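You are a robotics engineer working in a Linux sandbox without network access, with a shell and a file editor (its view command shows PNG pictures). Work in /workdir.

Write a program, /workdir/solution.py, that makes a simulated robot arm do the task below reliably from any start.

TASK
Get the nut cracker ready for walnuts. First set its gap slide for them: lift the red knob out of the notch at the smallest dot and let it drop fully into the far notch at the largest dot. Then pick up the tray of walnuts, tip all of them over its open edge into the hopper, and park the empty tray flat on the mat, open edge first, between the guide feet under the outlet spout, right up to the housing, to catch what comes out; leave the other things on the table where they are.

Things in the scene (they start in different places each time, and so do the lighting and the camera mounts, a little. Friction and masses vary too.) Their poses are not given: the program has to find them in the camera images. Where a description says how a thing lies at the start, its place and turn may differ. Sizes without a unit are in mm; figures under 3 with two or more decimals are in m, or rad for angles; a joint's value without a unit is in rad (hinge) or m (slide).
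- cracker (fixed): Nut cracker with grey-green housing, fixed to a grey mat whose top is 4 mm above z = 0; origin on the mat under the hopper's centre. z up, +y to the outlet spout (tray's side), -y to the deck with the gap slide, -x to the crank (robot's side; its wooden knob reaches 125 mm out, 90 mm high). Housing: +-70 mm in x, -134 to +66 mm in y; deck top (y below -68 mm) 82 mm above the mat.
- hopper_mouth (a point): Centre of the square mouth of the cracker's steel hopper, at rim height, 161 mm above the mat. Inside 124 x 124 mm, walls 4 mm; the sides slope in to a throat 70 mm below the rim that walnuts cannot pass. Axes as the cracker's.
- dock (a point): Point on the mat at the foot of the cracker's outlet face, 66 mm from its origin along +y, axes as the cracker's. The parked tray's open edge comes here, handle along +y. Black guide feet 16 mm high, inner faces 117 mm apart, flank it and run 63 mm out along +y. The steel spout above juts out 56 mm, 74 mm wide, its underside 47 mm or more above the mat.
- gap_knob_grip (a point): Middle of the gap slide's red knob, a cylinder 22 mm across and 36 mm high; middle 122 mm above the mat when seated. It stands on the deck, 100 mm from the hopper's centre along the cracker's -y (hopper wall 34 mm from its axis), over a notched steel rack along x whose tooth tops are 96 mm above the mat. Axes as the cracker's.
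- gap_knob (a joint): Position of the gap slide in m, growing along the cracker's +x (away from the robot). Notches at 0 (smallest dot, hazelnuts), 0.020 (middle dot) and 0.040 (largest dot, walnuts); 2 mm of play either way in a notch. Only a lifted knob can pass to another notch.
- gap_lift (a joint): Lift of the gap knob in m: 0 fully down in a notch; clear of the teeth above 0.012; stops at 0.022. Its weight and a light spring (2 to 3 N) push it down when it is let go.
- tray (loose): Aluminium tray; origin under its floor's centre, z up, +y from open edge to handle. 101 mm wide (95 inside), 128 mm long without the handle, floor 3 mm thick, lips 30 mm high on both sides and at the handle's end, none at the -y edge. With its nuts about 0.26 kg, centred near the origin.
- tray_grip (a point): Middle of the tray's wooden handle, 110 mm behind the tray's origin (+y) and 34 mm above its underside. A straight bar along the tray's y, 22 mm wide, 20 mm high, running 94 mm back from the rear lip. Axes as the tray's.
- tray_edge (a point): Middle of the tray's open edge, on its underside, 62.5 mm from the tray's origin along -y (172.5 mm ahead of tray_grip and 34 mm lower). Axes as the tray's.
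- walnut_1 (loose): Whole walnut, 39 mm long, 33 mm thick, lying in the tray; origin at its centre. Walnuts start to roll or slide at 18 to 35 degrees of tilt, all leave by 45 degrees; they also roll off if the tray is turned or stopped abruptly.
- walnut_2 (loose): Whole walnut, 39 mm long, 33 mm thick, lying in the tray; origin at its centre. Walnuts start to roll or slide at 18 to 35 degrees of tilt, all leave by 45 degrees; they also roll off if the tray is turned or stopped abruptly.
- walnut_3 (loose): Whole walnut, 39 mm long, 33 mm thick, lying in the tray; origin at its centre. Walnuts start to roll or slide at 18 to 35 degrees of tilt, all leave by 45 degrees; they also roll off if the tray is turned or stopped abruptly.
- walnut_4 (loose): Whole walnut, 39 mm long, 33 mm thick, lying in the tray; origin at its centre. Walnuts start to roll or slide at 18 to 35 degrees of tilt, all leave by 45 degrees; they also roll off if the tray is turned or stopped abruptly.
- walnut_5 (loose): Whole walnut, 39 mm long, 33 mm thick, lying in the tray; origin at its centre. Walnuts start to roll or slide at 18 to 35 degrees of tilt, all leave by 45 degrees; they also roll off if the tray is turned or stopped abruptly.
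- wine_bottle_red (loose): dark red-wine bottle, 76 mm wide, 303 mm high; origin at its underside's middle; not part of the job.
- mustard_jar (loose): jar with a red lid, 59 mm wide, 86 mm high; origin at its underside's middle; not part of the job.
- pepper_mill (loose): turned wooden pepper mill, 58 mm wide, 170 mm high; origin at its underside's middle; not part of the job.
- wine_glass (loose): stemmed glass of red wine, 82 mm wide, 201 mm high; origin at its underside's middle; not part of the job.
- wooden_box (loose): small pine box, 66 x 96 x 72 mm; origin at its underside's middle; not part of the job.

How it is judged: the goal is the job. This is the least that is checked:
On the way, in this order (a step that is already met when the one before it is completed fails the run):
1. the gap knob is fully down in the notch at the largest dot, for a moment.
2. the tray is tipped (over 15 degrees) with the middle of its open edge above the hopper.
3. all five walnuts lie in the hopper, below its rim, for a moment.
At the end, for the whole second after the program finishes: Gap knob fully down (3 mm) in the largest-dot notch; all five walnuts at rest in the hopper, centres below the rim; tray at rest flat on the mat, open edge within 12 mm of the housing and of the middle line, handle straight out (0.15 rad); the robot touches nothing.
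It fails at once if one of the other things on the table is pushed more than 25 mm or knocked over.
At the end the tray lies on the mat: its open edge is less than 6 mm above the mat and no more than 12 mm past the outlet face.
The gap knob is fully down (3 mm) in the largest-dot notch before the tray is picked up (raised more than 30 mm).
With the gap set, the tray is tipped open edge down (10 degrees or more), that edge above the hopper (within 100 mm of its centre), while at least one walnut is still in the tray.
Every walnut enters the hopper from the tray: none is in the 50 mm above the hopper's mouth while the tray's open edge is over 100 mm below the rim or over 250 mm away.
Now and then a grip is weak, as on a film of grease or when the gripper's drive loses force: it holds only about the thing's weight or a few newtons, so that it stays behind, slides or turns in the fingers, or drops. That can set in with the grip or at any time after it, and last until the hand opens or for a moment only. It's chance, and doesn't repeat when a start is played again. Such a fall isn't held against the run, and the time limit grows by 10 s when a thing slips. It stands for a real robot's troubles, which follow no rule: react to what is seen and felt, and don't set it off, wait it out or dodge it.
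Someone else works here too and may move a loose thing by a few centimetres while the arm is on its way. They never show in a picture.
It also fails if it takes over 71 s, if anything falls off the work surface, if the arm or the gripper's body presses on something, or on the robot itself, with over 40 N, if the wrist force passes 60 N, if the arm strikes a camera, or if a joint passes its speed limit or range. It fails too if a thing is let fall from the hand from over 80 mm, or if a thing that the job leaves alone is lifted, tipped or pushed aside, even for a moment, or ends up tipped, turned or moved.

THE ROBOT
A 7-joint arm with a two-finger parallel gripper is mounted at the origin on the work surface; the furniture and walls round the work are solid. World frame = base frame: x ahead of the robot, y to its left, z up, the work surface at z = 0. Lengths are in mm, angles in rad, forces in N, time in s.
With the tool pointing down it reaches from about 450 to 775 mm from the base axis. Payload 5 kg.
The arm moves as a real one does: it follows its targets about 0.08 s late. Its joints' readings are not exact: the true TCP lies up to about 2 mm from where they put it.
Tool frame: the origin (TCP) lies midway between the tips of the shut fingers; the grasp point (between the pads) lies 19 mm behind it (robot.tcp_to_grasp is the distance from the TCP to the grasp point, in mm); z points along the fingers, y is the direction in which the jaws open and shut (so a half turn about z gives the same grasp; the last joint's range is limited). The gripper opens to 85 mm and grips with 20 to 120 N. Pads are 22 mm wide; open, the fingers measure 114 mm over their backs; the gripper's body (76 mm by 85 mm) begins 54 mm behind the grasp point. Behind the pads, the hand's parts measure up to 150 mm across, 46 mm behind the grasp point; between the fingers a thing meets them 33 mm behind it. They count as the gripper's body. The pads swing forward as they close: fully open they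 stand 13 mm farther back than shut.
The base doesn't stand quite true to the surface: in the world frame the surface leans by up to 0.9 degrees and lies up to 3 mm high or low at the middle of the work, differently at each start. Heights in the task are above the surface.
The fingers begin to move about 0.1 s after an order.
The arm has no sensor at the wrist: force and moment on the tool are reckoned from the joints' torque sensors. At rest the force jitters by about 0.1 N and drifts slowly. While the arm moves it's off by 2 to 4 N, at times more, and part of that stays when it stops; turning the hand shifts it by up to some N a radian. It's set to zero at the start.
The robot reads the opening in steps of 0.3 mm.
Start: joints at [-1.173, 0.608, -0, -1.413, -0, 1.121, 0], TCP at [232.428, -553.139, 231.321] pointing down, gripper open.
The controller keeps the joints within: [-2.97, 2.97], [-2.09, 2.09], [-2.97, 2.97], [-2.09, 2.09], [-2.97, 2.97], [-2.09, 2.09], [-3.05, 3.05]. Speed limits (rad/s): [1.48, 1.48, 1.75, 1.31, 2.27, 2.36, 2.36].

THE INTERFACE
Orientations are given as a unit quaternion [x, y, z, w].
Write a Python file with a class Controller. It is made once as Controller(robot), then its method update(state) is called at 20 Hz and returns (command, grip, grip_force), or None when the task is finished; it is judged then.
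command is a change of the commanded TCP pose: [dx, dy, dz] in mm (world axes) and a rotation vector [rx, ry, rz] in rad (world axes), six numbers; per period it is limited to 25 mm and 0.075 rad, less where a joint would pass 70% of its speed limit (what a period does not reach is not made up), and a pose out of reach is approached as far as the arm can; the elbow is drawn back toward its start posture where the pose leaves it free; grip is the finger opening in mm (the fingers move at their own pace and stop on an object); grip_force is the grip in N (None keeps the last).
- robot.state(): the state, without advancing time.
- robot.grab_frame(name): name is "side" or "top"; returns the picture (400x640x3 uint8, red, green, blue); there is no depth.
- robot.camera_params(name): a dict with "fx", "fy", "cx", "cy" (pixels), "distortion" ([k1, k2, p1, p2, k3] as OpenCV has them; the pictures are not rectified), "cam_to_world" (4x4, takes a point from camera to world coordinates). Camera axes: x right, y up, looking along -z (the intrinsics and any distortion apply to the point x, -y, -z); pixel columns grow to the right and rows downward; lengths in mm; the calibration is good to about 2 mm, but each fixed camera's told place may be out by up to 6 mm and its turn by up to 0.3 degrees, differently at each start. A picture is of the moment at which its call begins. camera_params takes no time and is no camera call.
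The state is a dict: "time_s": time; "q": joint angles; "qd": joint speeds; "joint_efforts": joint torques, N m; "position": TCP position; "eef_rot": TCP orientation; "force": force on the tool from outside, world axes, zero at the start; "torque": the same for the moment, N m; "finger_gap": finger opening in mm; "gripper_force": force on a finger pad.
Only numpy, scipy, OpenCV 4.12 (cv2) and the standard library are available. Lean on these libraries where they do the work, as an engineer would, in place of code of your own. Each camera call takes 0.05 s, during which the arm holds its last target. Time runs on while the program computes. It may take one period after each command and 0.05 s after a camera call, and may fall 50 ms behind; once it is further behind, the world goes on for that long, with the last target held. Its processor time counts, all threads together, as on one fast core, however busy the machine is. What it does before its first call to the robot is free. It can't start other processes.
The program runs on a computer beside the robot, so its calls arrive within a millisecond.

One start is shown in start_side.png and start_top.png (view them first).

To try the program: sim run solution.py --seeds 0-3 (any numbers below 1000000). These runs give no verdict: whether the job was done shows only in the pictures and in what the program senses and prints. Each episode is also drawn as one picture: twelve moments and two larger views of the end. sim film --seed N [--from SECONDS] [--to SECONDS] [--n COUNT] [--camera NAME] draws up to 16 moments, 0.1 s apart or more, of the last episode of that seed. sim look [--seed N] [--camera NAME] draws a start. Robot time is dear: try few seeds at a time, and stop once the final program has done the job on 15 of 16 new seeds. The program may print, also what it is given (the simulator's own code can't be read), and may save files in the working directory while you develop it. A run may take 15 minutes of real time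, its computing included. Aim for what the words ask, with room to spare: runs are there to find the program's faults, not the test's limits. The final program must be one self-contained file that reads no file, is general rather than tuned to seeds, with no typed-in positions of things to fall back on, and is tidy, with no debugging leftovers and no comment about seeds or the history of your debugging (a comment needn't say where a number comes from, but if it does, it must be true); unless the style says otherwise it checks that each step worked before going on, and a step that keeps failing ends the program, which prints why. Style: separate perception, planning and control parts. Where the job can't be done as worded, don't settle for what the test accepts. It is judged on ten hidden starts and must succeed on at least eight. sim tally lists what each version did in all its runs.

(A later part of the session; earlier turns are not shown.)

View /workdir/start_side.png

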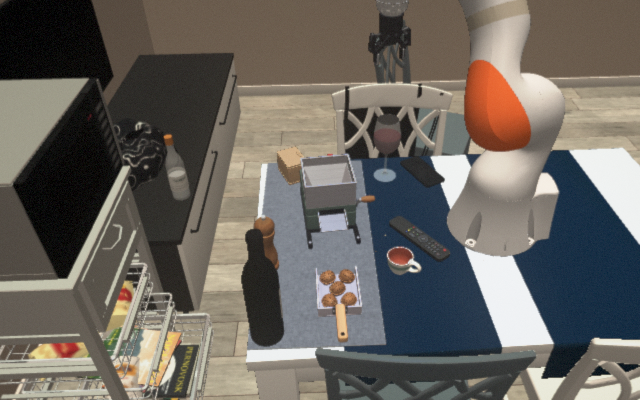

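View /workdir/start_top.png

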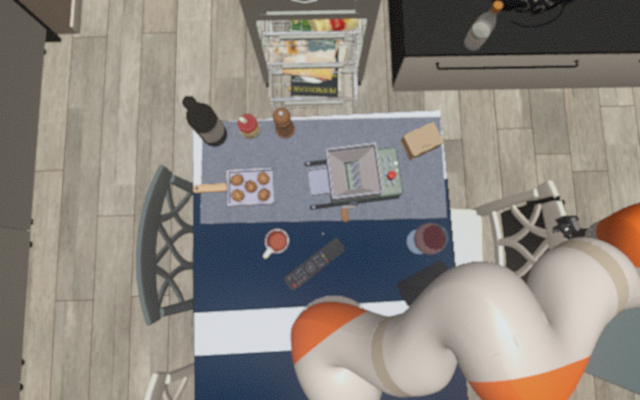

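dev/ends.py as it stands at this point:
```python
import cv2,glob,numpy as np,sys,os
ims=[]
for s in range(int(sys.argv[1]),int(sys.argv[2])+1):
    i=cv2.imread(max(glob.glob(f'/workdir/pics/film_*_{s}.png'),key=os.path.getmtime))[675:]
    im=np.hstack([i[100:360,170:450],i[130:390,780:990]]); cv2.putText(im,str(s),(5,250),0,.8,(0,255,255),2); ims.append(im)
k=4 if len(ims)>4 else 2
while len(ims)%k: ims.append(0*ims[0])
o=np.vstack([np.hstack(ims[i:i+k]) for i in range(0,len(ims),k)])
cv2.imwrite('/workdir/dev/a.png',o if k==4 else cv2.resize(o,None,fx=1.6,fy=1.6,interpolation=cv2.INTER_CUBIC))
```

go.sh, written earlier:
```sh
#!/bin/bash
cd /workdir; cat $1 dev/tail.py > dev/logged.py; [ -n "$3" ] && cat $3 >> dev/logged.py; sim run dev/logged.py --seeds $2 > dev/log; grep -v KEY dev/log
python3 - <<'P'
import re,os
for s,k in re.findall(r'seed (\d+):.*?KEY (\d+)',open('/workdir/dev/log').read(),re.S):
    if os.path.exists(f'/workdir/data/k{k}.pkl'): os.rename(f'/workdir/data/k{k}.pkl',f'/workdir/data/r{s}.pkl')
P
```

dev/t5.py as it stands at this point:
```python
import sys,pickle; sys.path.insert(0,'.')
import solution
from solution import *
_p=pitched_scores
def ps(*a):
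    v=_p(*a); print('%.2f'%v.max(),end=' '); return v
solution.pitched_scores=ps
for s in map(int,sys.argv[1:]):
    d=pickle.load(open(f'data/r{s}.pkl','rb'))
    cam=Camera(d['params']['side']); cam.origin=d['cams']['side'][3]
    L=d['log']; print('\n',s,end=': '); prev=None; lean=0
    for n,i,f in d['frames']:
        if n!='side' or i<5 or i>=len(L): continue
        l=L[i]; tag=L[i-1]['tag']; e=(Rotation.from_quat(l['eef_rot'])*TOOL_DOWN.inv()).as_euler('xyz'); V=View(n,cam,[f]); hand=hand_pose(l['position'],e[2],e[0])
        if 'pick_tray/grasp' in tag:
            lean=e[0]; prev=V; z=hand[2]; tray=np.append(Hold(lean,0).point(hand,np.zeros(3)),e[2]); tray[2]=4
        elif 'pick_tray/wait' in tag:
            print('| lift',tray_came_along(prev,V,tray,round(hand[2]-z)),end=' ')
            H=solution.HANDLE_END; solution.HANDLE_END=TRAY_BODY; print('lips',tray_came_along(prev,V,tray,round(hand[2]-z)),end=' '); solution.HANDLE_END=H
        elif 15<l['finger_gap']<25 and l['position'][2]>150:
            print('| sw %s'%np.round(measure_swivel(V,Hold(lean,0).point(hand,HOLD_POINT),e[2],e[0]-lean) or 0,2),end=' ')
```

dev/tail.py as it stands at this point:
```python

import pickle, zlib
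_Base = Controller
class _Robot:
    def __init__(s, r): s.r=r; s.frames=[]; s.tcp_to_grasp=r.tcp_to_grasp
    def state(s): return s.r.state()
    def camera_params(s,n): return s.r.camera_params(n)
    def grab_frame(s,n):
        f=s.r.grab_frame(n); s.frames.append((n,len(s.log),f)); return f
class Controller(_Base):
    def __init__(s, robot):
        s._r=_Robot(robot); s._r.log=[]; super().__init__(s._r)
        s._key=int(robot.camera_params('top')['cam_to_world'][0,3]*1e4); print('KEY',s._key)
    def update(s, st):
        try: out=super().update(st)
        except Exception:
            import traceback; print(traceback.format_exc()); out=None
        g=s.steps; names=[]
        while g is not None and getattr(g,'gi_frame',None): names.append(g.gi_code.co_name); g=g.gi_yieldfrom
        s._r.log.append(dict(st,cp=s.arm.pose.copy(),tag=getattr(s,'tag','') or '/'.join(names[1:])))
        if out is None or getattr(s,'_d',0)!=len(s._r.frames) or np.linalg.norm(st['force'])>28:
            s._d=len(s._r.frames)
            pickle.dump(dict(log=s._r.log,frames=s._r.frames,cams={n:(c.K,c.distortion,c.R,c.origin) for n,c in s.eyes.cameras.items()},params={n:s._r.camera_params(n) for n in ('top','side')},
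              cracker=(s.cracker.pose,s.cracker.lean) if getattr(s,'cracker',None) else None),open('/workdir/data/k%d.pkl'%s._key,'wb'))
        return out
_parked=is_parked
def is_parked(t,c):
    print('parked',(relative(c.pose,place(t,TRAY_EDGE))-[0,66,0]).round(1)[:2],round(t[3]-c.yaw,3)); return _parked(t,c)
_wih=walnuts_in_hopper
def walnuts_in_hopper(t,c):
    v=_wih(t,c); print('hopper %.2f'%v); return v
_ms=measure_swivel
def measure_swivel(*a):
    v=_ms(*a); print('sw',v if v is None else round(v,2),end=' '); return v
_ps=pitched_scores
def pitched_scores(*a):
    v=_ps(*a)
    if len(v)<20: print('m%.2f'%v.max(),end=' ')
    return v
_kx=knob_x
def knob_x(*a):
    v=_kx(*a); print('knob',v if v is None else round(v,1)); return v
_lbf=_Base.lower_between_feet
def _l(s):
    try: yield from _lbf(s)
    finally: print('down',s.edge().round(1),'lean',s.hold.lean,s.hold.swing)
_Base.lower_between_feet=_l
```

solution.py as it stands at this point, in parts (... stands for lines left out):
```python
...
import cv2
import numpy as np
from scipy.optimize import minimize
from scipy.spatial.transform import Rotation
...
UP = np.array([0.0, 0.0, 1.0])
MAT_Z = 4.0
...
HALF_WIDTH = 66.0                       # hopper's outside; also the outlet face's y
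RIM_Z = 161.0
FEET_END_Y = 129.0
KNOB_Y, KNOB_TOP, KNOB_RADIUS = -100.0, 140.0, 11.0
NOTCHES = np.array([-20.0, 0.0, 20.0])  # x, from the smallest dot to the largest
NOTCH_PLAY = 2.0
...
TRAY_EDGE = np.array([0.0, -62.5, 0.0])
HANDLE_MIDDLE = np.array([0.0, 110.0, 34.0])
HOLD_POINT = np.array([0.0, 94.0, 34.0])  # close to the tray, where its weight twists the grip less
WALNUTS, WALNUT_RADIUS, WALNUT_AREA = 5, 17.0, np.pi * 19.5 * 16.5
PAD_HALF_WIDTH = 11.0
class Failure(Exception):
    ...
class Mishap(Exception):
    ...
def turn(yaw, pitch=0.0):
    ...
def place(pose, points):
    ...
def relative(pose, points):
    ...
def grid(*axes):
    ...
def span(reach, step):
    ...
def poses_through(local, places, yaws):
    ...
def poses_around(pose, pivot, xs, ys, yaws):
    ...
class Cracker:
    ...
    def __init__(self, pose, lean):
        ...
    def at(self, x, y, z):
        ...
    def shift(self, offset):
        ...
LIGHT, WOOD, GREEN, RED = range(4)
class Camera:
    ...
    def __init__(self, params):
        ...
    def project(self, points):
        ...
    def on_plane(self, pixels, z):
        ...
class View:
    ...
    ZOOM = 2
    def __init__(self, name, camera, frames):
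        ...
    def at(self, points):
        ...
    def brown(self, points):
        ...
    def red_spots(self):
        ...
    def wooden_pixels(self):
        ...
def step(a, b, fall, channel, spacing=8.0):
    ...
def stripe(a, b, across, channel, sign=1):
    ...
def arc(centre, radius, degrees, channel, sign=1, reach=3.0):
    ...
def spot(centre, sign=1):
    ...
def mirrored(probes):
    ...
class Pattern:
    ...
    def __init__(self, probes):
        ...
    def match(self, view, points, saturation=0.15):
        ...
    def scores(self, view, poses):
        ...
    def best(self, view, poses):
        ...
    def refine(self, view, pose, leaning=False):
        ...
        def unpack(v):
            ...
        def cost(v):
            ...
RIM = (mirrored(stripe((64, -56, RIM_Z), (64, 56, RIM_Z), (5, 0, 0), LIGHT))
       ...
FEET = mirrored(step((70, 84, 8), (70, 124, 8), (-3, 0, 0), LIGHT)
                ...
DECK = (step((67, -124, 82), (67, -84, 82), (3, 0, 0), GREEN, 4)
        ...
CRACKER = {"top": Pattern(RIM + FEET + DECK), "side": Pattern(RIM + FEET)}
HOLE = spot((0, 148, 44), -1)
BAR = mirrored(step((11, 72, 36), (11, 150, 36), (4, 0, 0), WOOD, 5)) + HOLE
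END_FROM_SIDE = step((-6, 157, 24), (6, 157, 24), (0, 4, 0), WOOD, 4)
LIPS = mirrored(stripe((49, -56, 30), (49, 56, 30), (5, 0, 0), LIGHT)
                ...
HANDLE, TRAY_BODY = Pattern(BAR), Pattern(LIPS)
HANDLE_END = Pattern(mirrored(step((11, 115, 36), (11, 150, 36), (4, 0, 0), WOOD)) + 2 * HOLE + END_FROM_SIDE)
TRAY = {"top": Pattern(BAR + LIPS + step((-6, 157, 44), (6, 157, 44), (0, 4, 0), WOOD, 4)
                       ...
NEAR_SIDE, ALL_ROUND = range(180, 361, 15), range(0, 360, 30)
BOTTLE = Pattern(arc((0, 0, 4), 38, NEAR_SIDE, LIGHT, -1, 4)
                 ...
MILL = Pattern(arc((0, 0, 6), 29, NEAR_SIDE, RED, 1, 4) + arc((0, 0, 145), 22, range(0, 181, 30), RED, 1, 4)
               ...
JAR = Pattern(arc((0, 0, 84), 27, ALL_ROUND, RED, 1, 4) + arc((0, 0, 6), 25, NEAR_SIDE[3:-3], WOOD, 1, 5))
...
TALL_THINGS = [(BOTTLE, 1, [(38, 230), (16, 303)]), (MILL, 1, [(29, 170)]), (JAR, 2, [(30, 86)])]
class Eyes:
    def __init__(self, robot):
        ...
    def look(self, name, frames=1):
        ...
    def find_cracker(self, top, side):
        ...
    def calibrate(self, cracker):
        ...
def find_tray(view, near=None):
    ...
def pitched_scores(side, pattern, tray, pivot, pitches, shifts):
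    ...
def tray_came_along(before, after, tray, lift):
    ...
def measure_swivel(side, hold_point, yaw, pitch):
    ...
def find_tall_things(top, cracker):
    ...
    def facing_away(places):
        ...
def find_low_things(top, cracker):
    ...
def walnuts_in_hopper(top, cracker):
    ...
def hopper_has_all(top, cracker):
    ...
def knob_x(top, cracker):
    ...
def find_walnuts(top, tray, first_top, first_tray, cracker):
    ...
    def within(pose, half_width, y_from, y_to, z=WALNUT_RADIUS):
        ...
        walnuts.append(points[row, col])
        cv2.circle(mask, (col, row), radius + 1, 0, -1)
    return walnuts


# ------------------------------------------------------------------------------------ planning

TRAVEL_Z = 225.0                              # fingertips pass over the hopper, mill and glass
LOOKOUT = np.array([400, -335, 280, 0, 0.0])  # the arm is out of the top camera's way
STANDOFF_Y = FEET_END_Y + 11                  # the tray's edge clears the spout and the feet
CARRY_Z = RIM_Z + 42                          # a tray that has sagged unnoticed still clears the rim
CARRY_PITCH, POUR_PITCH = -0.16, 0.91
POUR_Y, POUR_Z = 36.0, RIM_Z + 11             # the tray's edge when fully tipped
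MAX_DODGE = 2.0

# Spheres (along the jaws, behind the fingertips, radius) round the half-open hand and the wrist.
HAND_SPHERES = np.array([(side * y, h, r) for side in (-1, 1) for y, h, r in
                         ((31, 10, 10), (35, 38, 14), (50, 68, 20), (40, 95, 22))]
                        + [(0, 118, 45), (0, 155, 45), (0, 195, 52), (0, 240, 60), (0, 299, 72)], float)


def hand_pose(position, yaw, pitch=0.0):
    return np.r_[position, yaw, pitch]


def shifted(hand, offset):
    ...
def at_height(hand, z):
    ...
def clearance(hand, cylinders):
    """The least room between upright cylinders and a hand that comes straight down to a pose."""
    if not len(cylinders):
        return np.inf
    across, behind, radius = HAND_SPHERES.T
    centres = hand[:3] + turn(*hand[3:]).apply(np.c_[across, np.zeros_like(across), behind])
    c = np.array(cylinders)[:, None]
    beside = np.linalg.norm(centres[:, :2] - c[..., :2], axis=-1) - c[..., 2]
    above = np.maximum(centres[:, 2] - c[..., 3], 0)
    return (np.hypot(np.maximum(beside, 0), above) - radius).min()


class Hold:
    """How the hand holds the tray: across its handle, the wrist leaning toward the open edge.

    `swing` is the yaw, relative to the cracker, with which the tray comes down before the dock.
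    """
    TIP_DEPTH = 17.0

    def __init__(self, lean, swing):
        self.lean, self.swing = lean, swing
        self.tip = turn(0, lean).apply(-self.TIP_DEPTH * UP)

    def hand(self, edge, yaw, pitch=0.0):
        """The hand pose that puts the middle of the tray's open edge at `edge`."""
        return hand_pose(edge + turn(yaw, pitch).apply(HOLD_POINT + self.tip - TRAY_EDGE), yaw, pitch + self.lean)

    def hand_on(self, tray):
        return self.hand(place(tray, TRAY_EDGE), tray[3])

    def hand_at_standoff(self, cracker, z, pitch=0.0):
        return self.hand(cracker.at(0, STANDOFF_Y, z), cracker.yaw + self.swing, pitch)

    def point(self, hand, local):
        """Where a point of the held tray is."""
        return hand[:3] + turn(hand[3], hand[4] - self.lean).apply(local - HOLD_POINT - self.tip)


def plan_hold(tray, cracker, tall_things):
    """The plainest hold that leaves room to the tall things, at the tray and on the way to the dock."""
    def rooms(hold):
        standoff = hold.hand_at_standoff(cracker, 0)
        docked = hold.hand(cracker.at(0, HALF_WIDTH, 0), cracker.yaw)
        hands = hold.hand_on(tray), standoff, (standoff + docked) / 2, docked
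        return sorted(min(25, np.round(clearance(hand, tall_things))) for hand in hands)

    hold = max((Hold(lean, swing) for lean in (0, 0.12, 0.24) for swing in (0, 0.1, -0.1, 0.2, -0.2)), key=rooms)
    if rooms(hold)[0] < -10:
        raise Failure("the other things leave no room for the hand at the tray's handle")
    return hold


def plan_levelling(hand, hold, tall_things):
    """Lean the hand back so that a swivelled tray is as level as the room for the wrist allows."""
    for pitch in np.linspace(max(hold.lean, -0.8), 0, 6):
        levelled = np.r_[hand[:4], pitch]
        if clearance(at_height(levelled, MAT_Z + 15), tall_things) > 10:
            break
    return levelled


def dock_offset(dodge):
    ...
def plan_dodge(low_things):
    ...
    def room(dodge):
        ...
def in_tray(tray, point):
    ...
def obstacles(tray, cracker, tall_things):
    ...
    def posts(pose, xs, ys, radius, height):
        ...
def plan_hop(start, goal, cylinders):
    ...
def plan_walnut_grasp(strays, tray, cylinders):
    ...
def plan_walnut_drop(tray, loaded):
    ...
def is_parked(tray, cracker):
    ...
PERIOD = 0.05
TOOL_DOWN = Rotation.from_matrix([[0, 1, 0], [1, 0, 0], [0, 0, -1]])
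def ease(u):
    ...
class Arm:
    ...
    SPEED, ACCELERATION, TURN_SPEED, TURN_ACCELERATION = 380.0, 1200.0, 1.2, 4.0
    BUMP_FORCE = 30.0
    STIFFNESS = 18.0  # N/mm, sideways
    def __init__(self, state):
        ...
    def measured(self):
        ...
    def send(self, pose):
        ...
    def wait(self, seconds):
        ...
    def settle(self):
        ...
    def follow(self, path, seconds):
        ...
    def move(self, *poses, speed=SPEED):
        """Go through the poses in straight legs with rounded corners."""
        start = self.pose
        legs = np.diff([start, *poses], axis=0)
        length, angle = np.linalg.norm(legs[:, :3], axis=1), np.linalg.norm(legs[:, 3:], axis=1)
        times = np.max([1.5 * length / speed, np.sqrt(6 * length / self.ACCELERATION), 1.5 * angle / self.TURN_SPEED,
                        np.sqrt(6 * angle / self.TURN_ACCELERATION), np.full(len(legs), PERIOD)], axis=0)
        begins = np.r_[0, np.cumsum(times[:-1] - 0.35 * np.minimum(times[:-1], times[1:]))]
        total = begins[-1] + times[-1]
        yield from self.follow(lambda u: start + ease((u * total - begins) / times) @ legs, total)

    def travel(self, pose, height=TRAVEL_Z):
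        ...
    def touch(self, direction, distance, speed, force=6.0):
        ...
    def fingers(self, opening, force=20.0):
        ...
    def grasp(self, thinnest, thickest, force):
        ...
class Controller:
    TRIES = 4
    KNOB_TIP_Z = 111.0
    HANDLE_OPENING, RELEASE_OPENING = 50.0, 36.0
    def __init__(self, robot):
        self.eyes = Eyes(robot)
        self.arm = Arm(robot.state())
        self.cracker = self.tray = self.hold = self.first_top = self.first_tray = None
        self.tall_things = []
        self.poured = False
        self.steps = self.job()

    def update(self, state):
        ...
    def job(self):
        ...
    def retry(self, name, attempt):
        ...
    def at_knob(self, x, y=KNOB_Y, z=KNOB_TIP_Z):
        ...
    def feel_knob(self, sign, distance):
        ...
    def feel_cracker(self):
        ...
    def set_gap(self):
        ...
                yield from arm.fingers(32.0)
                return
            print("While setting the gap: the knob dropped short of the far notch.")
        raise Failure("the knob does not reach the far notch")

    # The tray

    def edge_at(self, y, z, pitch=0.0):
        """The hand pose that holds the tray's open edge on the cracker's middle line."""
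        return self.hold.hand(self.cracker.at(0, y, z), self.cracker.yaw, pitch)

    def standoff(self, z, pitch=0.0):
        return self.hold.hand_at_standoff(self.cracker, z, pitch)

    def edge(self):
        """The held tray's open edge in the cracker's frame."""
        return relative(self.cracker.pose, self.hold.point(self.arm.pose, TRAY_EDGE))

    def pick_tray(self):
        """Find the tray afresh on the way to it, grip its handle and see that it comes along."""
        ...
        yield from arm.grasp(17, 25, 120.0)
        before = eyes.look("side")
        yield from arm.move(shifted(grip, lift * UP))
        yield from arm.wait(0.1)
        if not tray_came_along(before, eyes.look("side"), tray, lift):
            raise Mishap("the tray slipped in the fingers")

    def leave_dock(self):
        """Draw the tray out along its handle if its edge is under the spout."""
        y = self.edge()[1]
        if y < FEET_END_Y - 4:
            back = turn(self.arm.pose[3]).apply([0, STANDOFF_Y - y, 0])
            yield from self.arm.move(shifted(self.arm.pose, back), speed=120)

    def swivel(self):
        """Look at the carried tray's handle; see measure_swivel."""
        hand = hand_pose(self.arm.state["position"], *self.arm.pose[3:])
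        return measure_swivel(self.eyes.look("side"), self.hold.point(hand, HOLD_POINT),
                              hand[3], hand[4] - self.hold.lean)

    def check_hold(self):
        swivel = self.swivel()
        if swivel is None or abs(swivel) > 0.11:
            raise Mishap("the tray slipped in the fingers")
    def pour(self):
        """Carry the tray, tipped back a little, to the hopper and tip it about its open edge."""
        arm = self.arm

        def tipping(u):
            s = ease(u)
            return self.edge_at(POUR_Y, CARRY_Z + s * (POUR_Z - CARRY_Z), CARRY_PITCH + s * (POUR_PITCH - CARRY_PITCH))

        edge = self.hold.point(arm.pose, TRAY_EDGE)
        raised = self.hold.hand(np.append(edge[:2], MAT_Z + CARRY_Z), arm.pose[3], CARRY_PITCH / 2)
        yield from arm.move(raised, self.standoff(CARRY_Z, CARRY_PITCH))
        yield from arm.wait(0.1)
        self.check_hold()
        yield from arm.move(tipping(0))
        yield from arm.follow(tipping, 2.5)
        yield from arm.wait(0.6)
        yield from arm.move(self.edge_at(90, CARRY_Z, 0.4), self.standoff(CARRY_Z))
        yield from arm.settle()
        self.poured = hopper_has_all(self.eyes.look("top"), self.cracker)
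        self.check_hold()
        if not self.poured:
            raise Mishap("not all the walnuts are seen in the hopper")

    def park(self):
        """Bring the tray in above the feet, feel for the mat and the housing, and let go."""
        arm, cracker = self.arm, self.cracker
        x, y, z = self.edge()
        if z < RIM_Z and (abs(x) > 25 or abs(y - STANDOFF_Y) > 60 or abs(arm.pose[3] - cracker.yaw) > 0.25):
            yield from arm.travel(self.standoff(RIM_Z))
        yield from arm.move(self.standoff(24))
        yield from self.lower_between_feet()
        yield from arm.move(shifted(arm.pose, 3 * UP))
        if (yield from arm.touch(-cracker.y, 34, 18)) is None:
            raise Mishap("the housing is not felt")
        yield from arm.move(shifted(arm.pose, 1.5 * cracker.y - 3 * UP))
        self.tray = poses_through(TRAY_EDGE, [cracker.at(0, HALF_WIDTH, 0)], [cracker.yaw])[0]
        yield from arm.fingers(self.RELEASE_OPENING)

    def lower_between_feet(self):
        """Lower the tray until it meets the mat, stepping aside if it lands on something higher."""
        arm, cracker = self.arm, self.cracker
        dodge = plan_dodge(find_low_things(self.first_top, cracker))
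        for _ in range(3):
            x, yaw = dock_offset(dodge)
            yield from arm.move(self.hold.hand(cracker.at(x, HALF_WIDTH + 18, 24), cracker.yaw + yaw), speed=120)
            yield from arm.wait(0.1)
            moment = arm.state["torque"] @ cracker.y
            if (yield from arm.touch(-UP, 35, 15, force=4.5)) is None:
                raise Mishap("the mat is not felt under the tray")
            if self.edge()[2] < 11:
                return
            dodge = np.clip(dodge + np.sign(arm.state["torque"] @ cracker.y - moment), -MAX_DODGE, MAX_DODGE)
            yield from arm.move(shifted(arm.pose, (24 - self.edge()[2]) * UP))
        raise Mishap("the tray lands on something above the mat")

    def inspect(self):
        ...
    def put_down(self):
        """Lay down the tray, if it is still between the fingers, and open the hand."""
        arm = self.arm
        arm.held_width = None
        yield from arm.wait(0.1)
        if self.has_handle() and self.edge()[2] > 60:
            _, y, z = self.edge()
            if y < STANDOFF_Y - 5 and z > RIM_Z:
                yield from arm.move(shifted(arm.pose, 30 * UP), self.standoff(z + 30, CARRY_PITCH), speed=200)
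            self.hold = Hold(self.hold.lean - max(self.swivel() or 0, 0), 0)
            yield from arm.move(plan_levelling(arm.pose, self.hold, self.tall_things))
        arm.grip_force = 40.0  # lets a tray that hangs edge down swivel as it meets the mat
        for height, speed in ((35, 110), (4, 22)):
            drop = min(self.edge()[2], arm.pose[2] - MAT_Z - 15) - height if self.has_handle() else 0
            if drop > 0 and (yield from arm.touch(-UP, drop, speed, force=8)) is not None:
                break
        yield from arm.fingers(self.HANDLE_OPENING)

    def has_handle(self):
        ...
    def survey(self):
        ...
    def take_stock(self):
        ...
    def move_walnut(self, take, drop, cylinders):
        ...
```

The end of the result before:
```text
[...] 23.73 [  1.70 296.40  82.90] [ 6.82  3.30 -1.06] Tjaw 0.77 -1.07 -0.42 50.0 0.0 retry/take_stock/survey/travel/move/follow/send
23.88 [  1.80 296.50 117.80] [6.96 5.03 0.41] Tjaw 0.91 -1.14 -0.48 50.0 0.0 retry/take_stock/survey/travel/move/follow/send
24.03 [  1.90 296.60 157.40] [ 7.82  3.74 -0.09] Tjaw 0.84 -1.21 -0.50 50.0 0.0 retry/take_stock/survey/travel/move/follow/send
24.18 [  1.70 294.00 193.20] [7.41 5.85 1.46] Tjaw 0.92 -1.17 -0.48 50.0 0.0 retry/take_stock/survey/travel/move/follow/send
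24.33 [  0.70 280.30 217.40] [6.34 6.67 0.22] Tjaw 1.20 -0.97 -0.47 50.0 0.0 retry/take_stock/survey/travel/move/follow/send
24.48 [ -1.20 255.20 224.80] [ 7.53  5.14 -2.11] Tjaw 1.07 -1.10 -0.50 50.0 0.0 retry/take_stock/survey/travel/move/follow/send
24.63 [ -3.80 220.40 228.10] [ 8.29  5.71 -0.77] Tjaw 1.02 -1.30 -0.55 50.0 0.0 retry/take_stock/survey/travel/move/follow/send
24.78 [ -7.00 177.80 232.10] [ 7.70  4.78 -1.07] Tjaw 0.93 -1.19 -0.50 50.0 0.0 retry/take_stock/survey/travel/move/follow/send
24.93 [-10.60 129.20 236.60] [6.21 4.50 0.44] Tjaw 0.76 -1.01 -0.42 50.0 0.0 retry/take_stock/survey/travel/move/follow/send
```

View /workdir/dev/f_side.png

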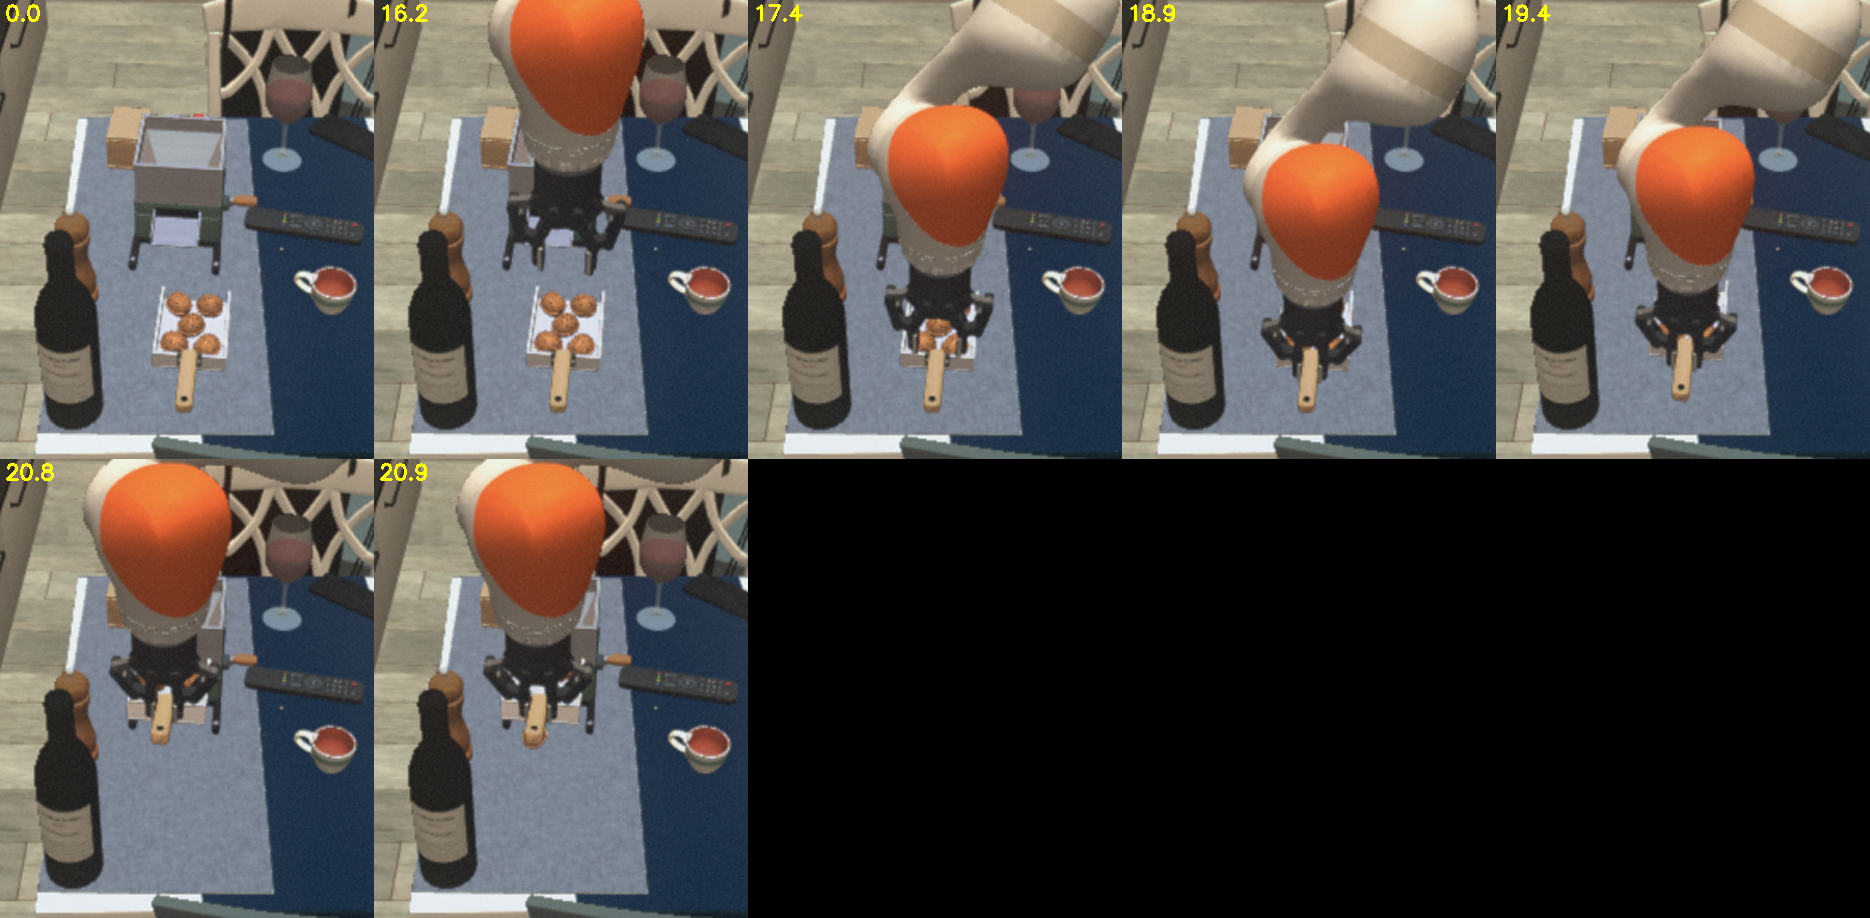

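```bash
cd /workdir; dev/go.sh solution.py 100-107 | grep -v drawn; python3 dev/ends.py 100 107
```

View /workdir/dev/a.png

```text
seed 100: ran (35.69 s, 0.34 s of it while the program computed)
  peaks (forces smoothed over 0.04 s; joint_speed as a share of its limit): {'wrist_N': 15.38, 'joint_speed': 0.58}
  printed:
    m0.99 m0.99 sw -0.04 hopper 4.50
    sw -0.0 down [ 0.2 84.   3.4] lean 0 0
    parked [-1.8  0.8] -0.003
    knob 18.3
    Done: the gap is set, the walnuts are in the hopper and the tray is parked.
seed 101: ran (34.98 s, 0.43 s of it while the program computed)
  peaks (forces smoothed over 0.04 s; joint_speed as a share of its limit): {'wrist_N': 20.86, 'joint_speed': 0.62}
  printed:
    m0.98 m0.60 sw -0.04 hopper 4.48
    sw -0.02 down [-0.2 83.9  4.9] lean 0 0
    parked [-2.   2.9] -0.007
    knob 17.2
    Done: the gap is set, the walnuts are in the hopper and the tray is parked.
seed 102: ran (15.0 s, 0.15 s of it while the program computed)
  peaks (forces smoothed over 0.04 s; joint_speed as a share of its limit): {'wrist_N': 16.2, 'joint_speed': 0.31}
  printed:
    Stopped: the other things leave no room for the hand at the tray's handle.
seed 103: ran (34.9 s, 0.35 s of it while the program computed)
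  peaks (forces smoothed over 0.04 s; joint_speed as a share of its limit): {'wrist_N': 17.6, 'joint_speed': 0.56}
  printed:
    m0.99 m0.98 sw -0.0 hopper 4.58
    sw 0.02 down [-0.1 83.9  4.1] lean 0 0
    parked [-2.5  0.4] -0.008
    knob 17.4
    Done: the gap is set, the walnuts are in the hopper and the tray is parked.
seed 104: ran (35.43 s, 0.38 s of it while the program computed)
  peaks (forces smoothed over 0.04 s; joint_speed as a share of its limit): {'wrist_N': 23.58, 'joint_speed': 0.61}
  printed:
    m0.99 m0.91 sw 0.02 hopper 4.43
    sw 0.06 down [ 0.2 83.7  2.7] lean 0 0.1
    parked [-2.5  2.1] -0.008
    knob 17.9
    Done: the gap is set, the walnuts are in the hopper and the tray is parked.
seed 105: ran (39.83 s, 0.57 s of it while the program computed)
  peaks (forces smoothed over 0.04 s; joint_speed as a share of its limit): {'wrist_N': 22.38, 'joint_speed': 0.54}
  printed:
    While picking up the tray: the grip gave way.
    m0.99 m0.99 sw -0.02 hopper 4.44
    sw 0.02 down [ 0.1 83.8  4.1] lean 0 0
    parked [-1.2  3.2] -0.009
    knob 18.9
    Done: the gap is set, the walnuts are in the hopper and the tray is parked.
seed 106: ran (35.27 s, 0.42 s of it while the program computed)
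  peaks (forces smoothed over 0.04 s; joint_speed as a share of its limit): {'wrist_N': 15.33, 'joint_speed': 0.59}
  printed:
    m1.00 m0.99 sw -0.04 hopper 4.36
    sw 0.02 down [-0.2 83.8  3.5] lean 0 0
    parked [-1.3  2.4] -0.01
    knob 17.6
    Done: the gap is set, the walnuts are in the hopper and the tray is parked.
seed 107: ran (35.4 s, 0.4 s of it while the program computed)
  peaks (forces smoothed over 0.04 s; joint_speed as a share of its limit): {'wrist_N': 16.83, 'joint_speed': 0.59}
  printed:
    m0.97 m0.69 sw -0.0 hopper 4.51
    sw -0.0 down [ 0.1 83.9  3.4] lean 0 0
    parked [-2.3  1.9] -0.003
    knob 18.7
    Done: the gap is set, the walnuts are in the hopper and the tray is parked.
8 run
```

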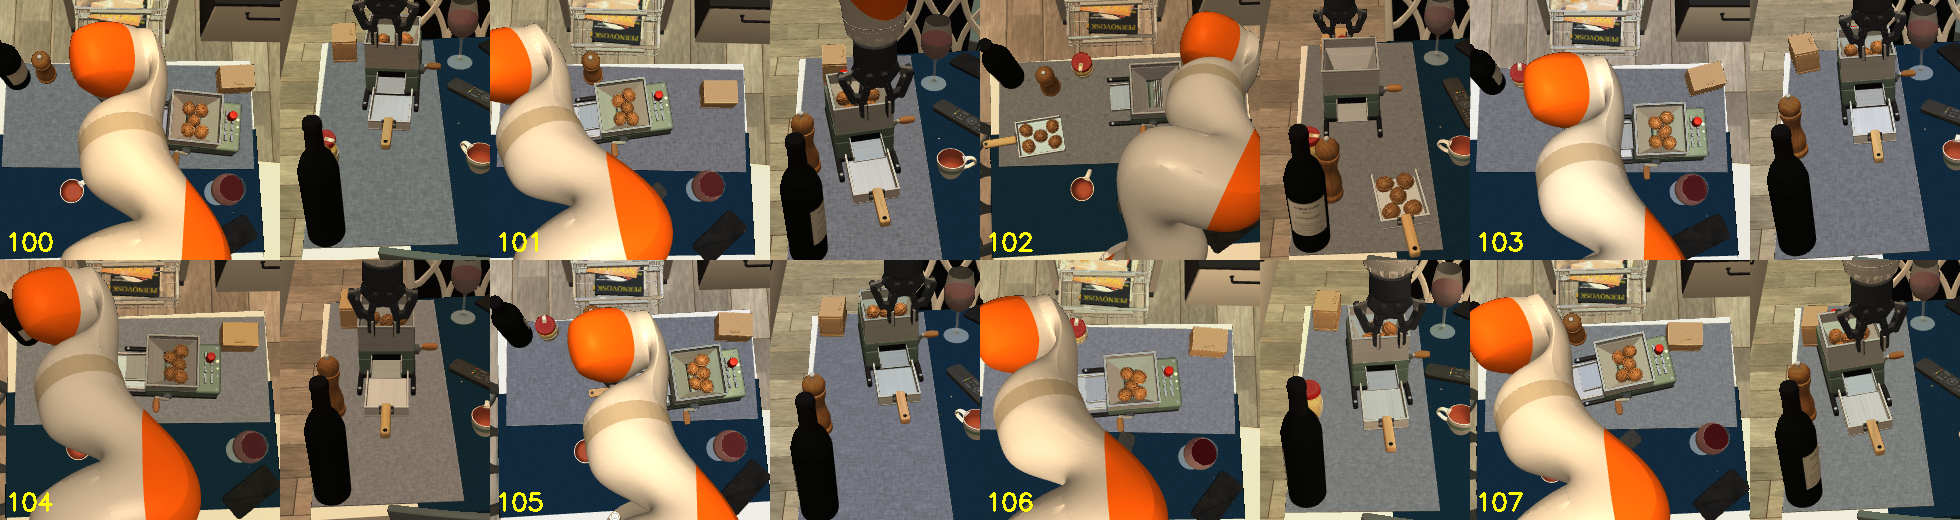

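```bash
cd /workdir; cat > dev/t6.py <<'E'
import sys,pickle,glob; sys.path.insert(0,'.')
from solution import *
np.set_printoptions(precision=2,suppress=True,linewidth=200)
ims=[]
for s in map(int,sys.argv[1:]):
    d=pickle.load(open(f'data/r{s}.pkl','rb'))
    cam=Camera(d['params']['top']); cam.origin=d['cams']['top'][3]; c=Cracker(*d['cracker'])
    F=[f for n,i,f in d['frames'] if n=='top']; T0=View('top',cam,F[:2]); T=View('top',cam,F[2:3])
    t=find_tray(T0); tall=find_tall_things(T,c); o=cam.origin
    print(s,c.pose,[(int(x),int(y),r,round(float(P.scores(T,np.array([[x,y,4,np.arctan2(-(x-o[0]),y-o[1])]]))[0]),2)) for (x,y,r,h),P in zip(tall[1:],(BOTTLE,MILL,JAR,JAR))])
    try: h=plan_hold(t,c,tall)
    except Failure: h=Hold(0,0); print('FAIL')
    print('   ',[h.lean,h.swing,round(clearance(h.hand_on(t),tall)),round(clearance(h.hand_at_standoff(c,0),tall)),round(clearance(h.hand(c.at(0,66,0),c.yaw),tall))],'r dock %.0f'%np.hypot(*h.hand(c.at(0,66,0),c.yaw)[:2]),'qmax',np.abs([l['q'] for l in d['log']]).max(0))
    Y,X=np.meshgrid(np.arange(480,-280,-2.),np.arange(720,220,-2.))
    im=cv2.remap(T.rgb,T.camera.project(np.stack([X,Y,0*X+4],-1)).astype(np.float32),None,cv2.INTER_CUBIC)[...,::-1].clip(0,255).astype(np.uint8).copy()
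    for x,y,r,h in tall: cv2.circle(im,(int((480-y)/2),int((720-x)/2)),int(r/2),(0,255,0))
    cv2.putText(im,str(s),(5,20),0,.7,(0,255,255),2);ims.append(im)
while len(ims)%4: ims.append(0*im)
cv2.imwrite('dev/b.png',np.vstack([np.hstack(ims[i:i+4]) for i in range(0,len(ims),4)]))
E
python3 dev/t6.py 100 101 102 103 104 105 106 107
```

View /workdir/dev/b.png

```text
100 [ 452.62 -150.92    4.     -0.09] [(597, 343, 16, 0.99), (607, 256, 29, 0.86), (264, 170, 30, 0.99), (610, 158, 30, 0.88)]
    [0, 0, 52, 34, 78] r dock 477 qmax [1.17 0.83 0.41 1.9  0.76 1.47 2.31]
101 [489.79  23.87   4.     0.16] [(604, 345, 16, 1.0), (615, 113, 29, 0.89), (290, 141, 30, 0.98), (601, 273, 30, 0.94)]
    [0, 0, 110, 56, 49] r dock 516 qmax [1.17 0.79 0.47 1.86 0.8  1.38 2.23]
102 [514.37 -68.62   4.     0.02] [(602, 343, 16, 1.0), (563, 223, 29, 0.81), (260, 132, 30, 0.98), (613, 128, 30, 0.84)]
FAIL
    [0, 0, 91, -22, 10] r dock 532 qmax [1.17 0.69 0.43 1.75 0.21 1.22 1.9 ]
103 [ 433.57 -132.82    4.      0.05] [(597, 338, 16, 1.0), (611, 76, 29, 0.9), (246, 146, 30, 0.97), (606, 244, 30, 0.92)]
    [0, 0, 56, 74, 90] r dock 433 qmax [1.17 0.84 0.42 2.03 0.74 1.55 2.42]
104 [478.63 -60.48   4.    -0.04] [(599, 342, 16, 0.98), (612, 110, 29, 0.88), (267, 191, 30, 0.94), (604, 255, 30, 0.93)]
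    [0, 0.1, 107, 31, 40] r dock 514 qmax [1.17 0.8  0.43 1.9  0.82 1.36 2.23]
105 [ 445.62 -150.61    4.      0.1 ] [(606, 342, 16, 1.0), (617, 119, 29, 0.92), (257, 148, 30, 0.99), (610, 252, 30, 0.92)]
    [0, 0, 52, 59, 93] r dock 429 qmax [1.17 0.8  0.42 2.04 0.69 1.59 2.42]
106 [455.48 -39.3    4.     0.09] [(604, 338, 16, 1.0), (600, 265, 29, 0.84), (267, 152, 30, 0.99), (613, 110, 30, 0.93)]
    [0, 0, 101, 74, 70] r dock 472 qmax [1.17 0.81 0.45 1.95 0.8  1.43 2.32]
107 [495.21 -19.14   4.     0.2 ] [(602, 338, 16, 1.0), (611, 116, 29, 0.91), (222, 175, 30, 0.99), (600, 242, 30, 0.91)]
    [0, 0, 114, 72, 56] r dock 493 qmax [1.17 0.76 0.45 1.85 0.75 1.47 2.28]
```

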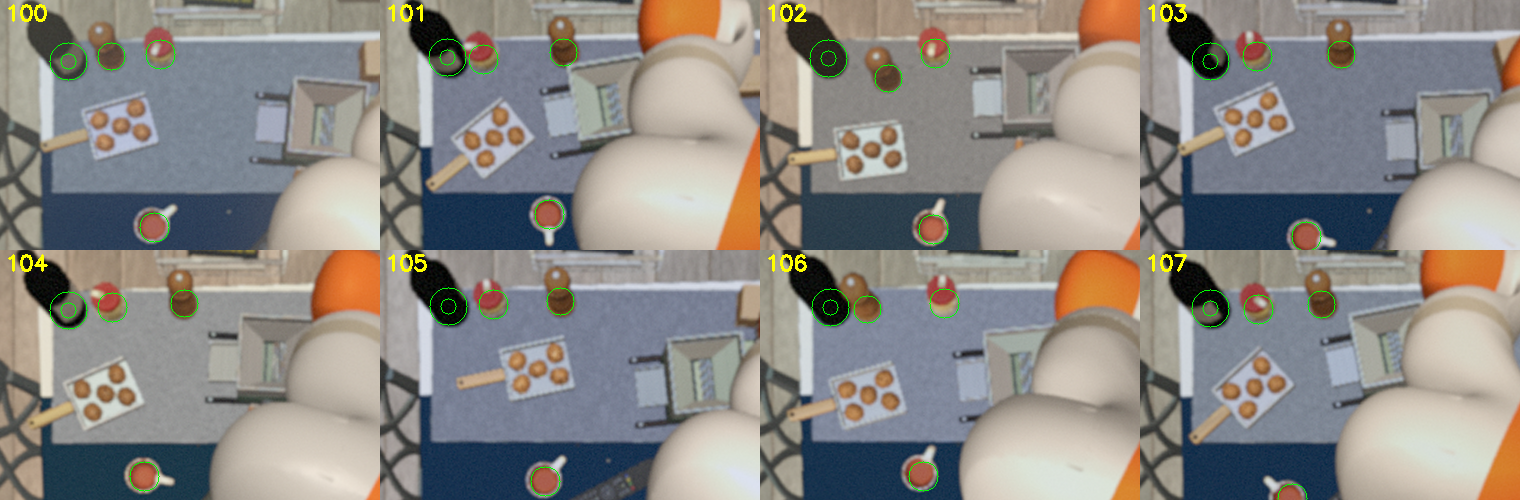

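```bash
cd /workdir; python3 - <<'E'
t=open('solution.py').read()
def rep(a,b):
    global t
    assert t.count(a)==1,a
    t=t.replace(a,b)
def cut(a,b,new):
    global t
    i=t.index(a); j=t.index(b,i); t=t[:i]+new+t[j:]
cut("TRAVEL_Z = 225.0","# Spheres",'''TRAVEL_Z = 225.0                              # fingertips pass over the hopper, mill and glass
LOOKOUT = np.array([400, -335, 280, 0, 0.0])  # the arm is out of the top camera's way

# Stations of the tray's open edge, in the cracker's frame.
WAIT_Y, CARRY_Z = 90.0, RIM_Z + 42            # before the hopper; a sagging tray still clears the rim
POUR_Y, POUR_Z = 36.0, RIM_Z + 11             # fully tipped
ENTRY_Y, ENTRY_Z = FEET_END_Y + 11, 24.0      # before the spout, higher than the feet
LANDING_Y = HALF_WIDTH + 15                   # where it is lowered to the mat
CARRY_PITCH, POUR_PITCH = -0.16, 0.91
MAX_DODGE = 2.0

''')
rep('''    `swing` is the yaw, relative to the cracker, with which the tray comes down before the dock.
''','''    `dive` is how far the tray points down as it goes under the spout: the steeper, the less room
    the hand needs behind the dock.
''')
rep('''lean, swing):
        self.lean, self.swing = lean, swing''','''lean, dive):
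        self.lean, self.dive = lean, dive''')
cut("    def hand_at_standoff","    def point(self",'''    def hand_at(self, cracker, y, z, pitch=0.0):
        """The hand pose that holds the tray's open edge on the cracker's middle line."""
        return self.hand(cracker.at(0, y, z), cracker.yaw, pitch)

''')
cut("    def rooms(hold):","    if rooms(hold)[0]",'''    def rooms(hold):
        way_in = np.linspace(hold.hand_at(cracker, ENTRY_Y, ENTRY_Z, hold.dive), hold.hand_at(cracker, LANDING_Y, 0), 4)
        return sorted(min(25, np.round(clearance(hand, tall_things))) for hand in (hold.hand_on(tray), *way_in))

    hold = max((Hold(lean, dive) for lean in (0, 0.12, 0.24) for dive in (0, 0.35, 0.7)), key=rooms)
''')
rep("no room for the hand at the tray's handle","no room for the hand")
cut("    def edge_at(self","    def edge(self)",'''    def edge_at(self, y, z, pitch=0.0):
        return self.hold.hand_at(self.cracker, y, z, pitch)

''')
cut("    def leave_dock","    def swivel",'''    def leave_dock(self):
        """Draw the tray out along its handle if its edge is under the spout."""
        arm, y = self.arm, self.edge()[1]
        if y < FEET_END_Y - 4:
            edge = self.hold.point(arm.pose, TRAY_EDGE - [0, y - ENTRY_Y, 0])
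            out = self.hold.hand(edge, arm.pose[3], self.hold.dive if self.poured else 0)
            if clearance(out, self.tall_things) < 0:
                raise Failure("there is no room to draw the tray out from under the spout")
            yield from arm.move(out, speed=120)
        self.picked_from = arm.pose

''')
rep("self.standoff(CARRY_Z, CARRY_PITCH))","self.edge_at(WAIT_Y, CARRY_Z, CARRY_PITCH))")
rep("self.edge_at(90, CARRY_Z, 0.4), self.standoff(CARRY_Z))","self.edge_at(70, CARRY_Z, 0.45), self.edge_at(WAIT_Y, CARRY_Z))")
cut("        x, y, z = self.edge()\n        if z < RIM_Z","        yield from self.lower_between_feet()",'''        entry = self.edge_at(ENTRY_Y, ENTRY_Z, self.hold.dive)
        if self.edge()[2] < RIM_Z:
            yield from arm.travel(self.edge_at(WAIT_Y, CARRY_Z))
        yield from arm.move(at_height(entry, arm.pose[2] + 15), entry)
''')
rep('''            yield from arm.move(self.hold.hand(cracker.at(x, HALF_WIDTH + 18, 24), cracker.yaw + yaw), speed=120)
            yield from arm.wait(0.1)
''','''            yield from arm.move(self.hold.hand(cracker.at(x, LANDING_Y, ENTRY_Z), cracker.yaw + yaw), speed=130)
            yield from arm.settle()
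''')
rep("(24 - self.edge()[2])","(ENTRY_Z - self.edge()[2])")
cut("        if self.has_handle() and self.edge()[2] > 60","        arm.grip_force = 40",'''        if self.has_handle() and self.edge()[2] > RIM_Z:
            if self.edge()[1] < WAIT_Y - 5:
                yield from arm.move(shifted(arm.pose, 30 * UP), self.edge_at(WAIT_Y, CARRY_Z + 30), speed=200)
            self.hold = Hold(self.hold.lean - max(self.swivel() or 0, 0), 0)
            yield from arm.move(plan_levelling(at_height(self.picked_from, arm.pose[2]), self.hold, self.tall_things))
''')
rep('''        """Lay down the tray, if it is still between the fingers, and open the hand."""''','''        """Lay down the tray, if it is still between the fingers, and open the hand.

        From above the hopper's rim it goes back to where it was picked up, else straight down.
        """''')
rep("self.cracker = self.tray = self.hold = self.first_top = self.first_tray = None","self.cracker = self.tray = self.first_top = self.first_tray = None\n        self.hold = self.picked_from = None")
rep("times[:-1] - 0.35 *","times[:-1] - 0.3 *")
cut("    for pitch in np.linspace(max(hold.lean, -0.8), 0, 6)","        levelled =","    for pitch in np.linspace(max(hold.lean, -0.8), hand[4], 6):\n")
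open('solution.py','w').write(t)
E
grep -n "STANDOFF\|standoff\|swing" solution.py; sed -i 's/s.hold.swing/s.hold.dive/' dev/tail.py
sed -i 's/h.swing/h.dive/; s/h.hand_at_standoff(c,0)/h.hand_at(c,ENTRY_Y,ENTRY_Z,h.dive)/; s/h.hand(c.at(0,66,0),c.yaw),tall/h.hand_at(c,LANDING_Y,0),tall/' dev/t6.py dev/t3.py; python3 dev/t6.py 100 101 102 103 104 105 106 107 | grep -v '^1' | cut -c1-50; python3 dev/t3.py | grep -o '\[5\] \[[^]]*\]' | tr '\n' ' '; dev/go.sh solution.py 102; sim film --seed 102 --from 25 --to 32.5 --n 16; cp $(ls -t pics/part*_102.png | head -1) dev/b.png
```

View /workdir/dev/b.png

```text
    [0, 0, 52, 39, 67] r dock 477 qmax [1.17 0.83 
    [0, 0, 110, 56, 49] r dock 516 qmax [1.17 0.79
    [0.24, 0.7, 89, 14, 12] r dock 533 qmax [1.17 
    [0, 0, 56, 77, 84] r dock 433 qmax [1.17 0.84 
    [0, 0.35, 107, 54, 49] r dock 514 qmax [1.17 0
    [0, 0, 52, 63, 83] r dock 429 qmax [1.17 0.8  
    [0, 0, 101, 74, 73] r dock 472 qmax [1.17 0.81
    [0, 0, 114, 72, 55] r dock 493 qmax [1.17 0.76
[5] [0.24, 0.7, 80, 65, 16] [5] [0, 0, 52, 106, 77] [5] [0.12, 0, 25, 35, 48] [5] [0, 0, 86, 43, 33] [5] [0, 0, 51, 31, 42] [5] [0, 0, 34, 81, 55] [5] [0, 0, 54, 102, 82] [5] [0, 0.35, 93, 45, 57] [5] [0, 0, 40, 69, 75] [5] [0, 0, 70, 37, 61] [5] [0, 0, 108, 88, 84] [5] [0.24, 0, 24, 39, 52] [5] [0, 0, 89, 58, 62] [5] [0.24, 0, 20, 68, 72] [5] [0, 0, 68, 117, 119] [5] [0, 0.35, 41, 28, 21] [5] [0, 0, 37, 39, 10] [5] [0, 0, 33, 58, 66] [5] [0, 0, 73, 62, 42] [5] [0, 0.35, 67, 33, 50] seed 102: ran (52.96 s, 0.76 s of it while the program computed)
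  peaks (forces smoothed over 0.04 s; joint_speed as a share of its limit): {'wrist_N': 20.47, 'joint_speed': 0.61}
  printed:
    m0.99 m0.99 sw -0.0 hopper 3.99
    sw 0.04 With the tray: not all the walnuts are seen in the hopper.
    sw 0.04 hopper 3.98
    hopper 3.98
    No walnut is seen outside the hopper; one is taken to lie under the others.
    m0.99 m0.99 down [ 0.  80.8 -0.1] lean 0.12 0.7
    parked [0.3 2.2] 0.008
    knob 16.8
    Done: the gap is set, the walnuts are in the hopper and the tray is parked.
seed 102 drawn, picture: /workdir/pics/film_64_102.png
1 run
picture: /workdir/pics/part_7_102.png
```

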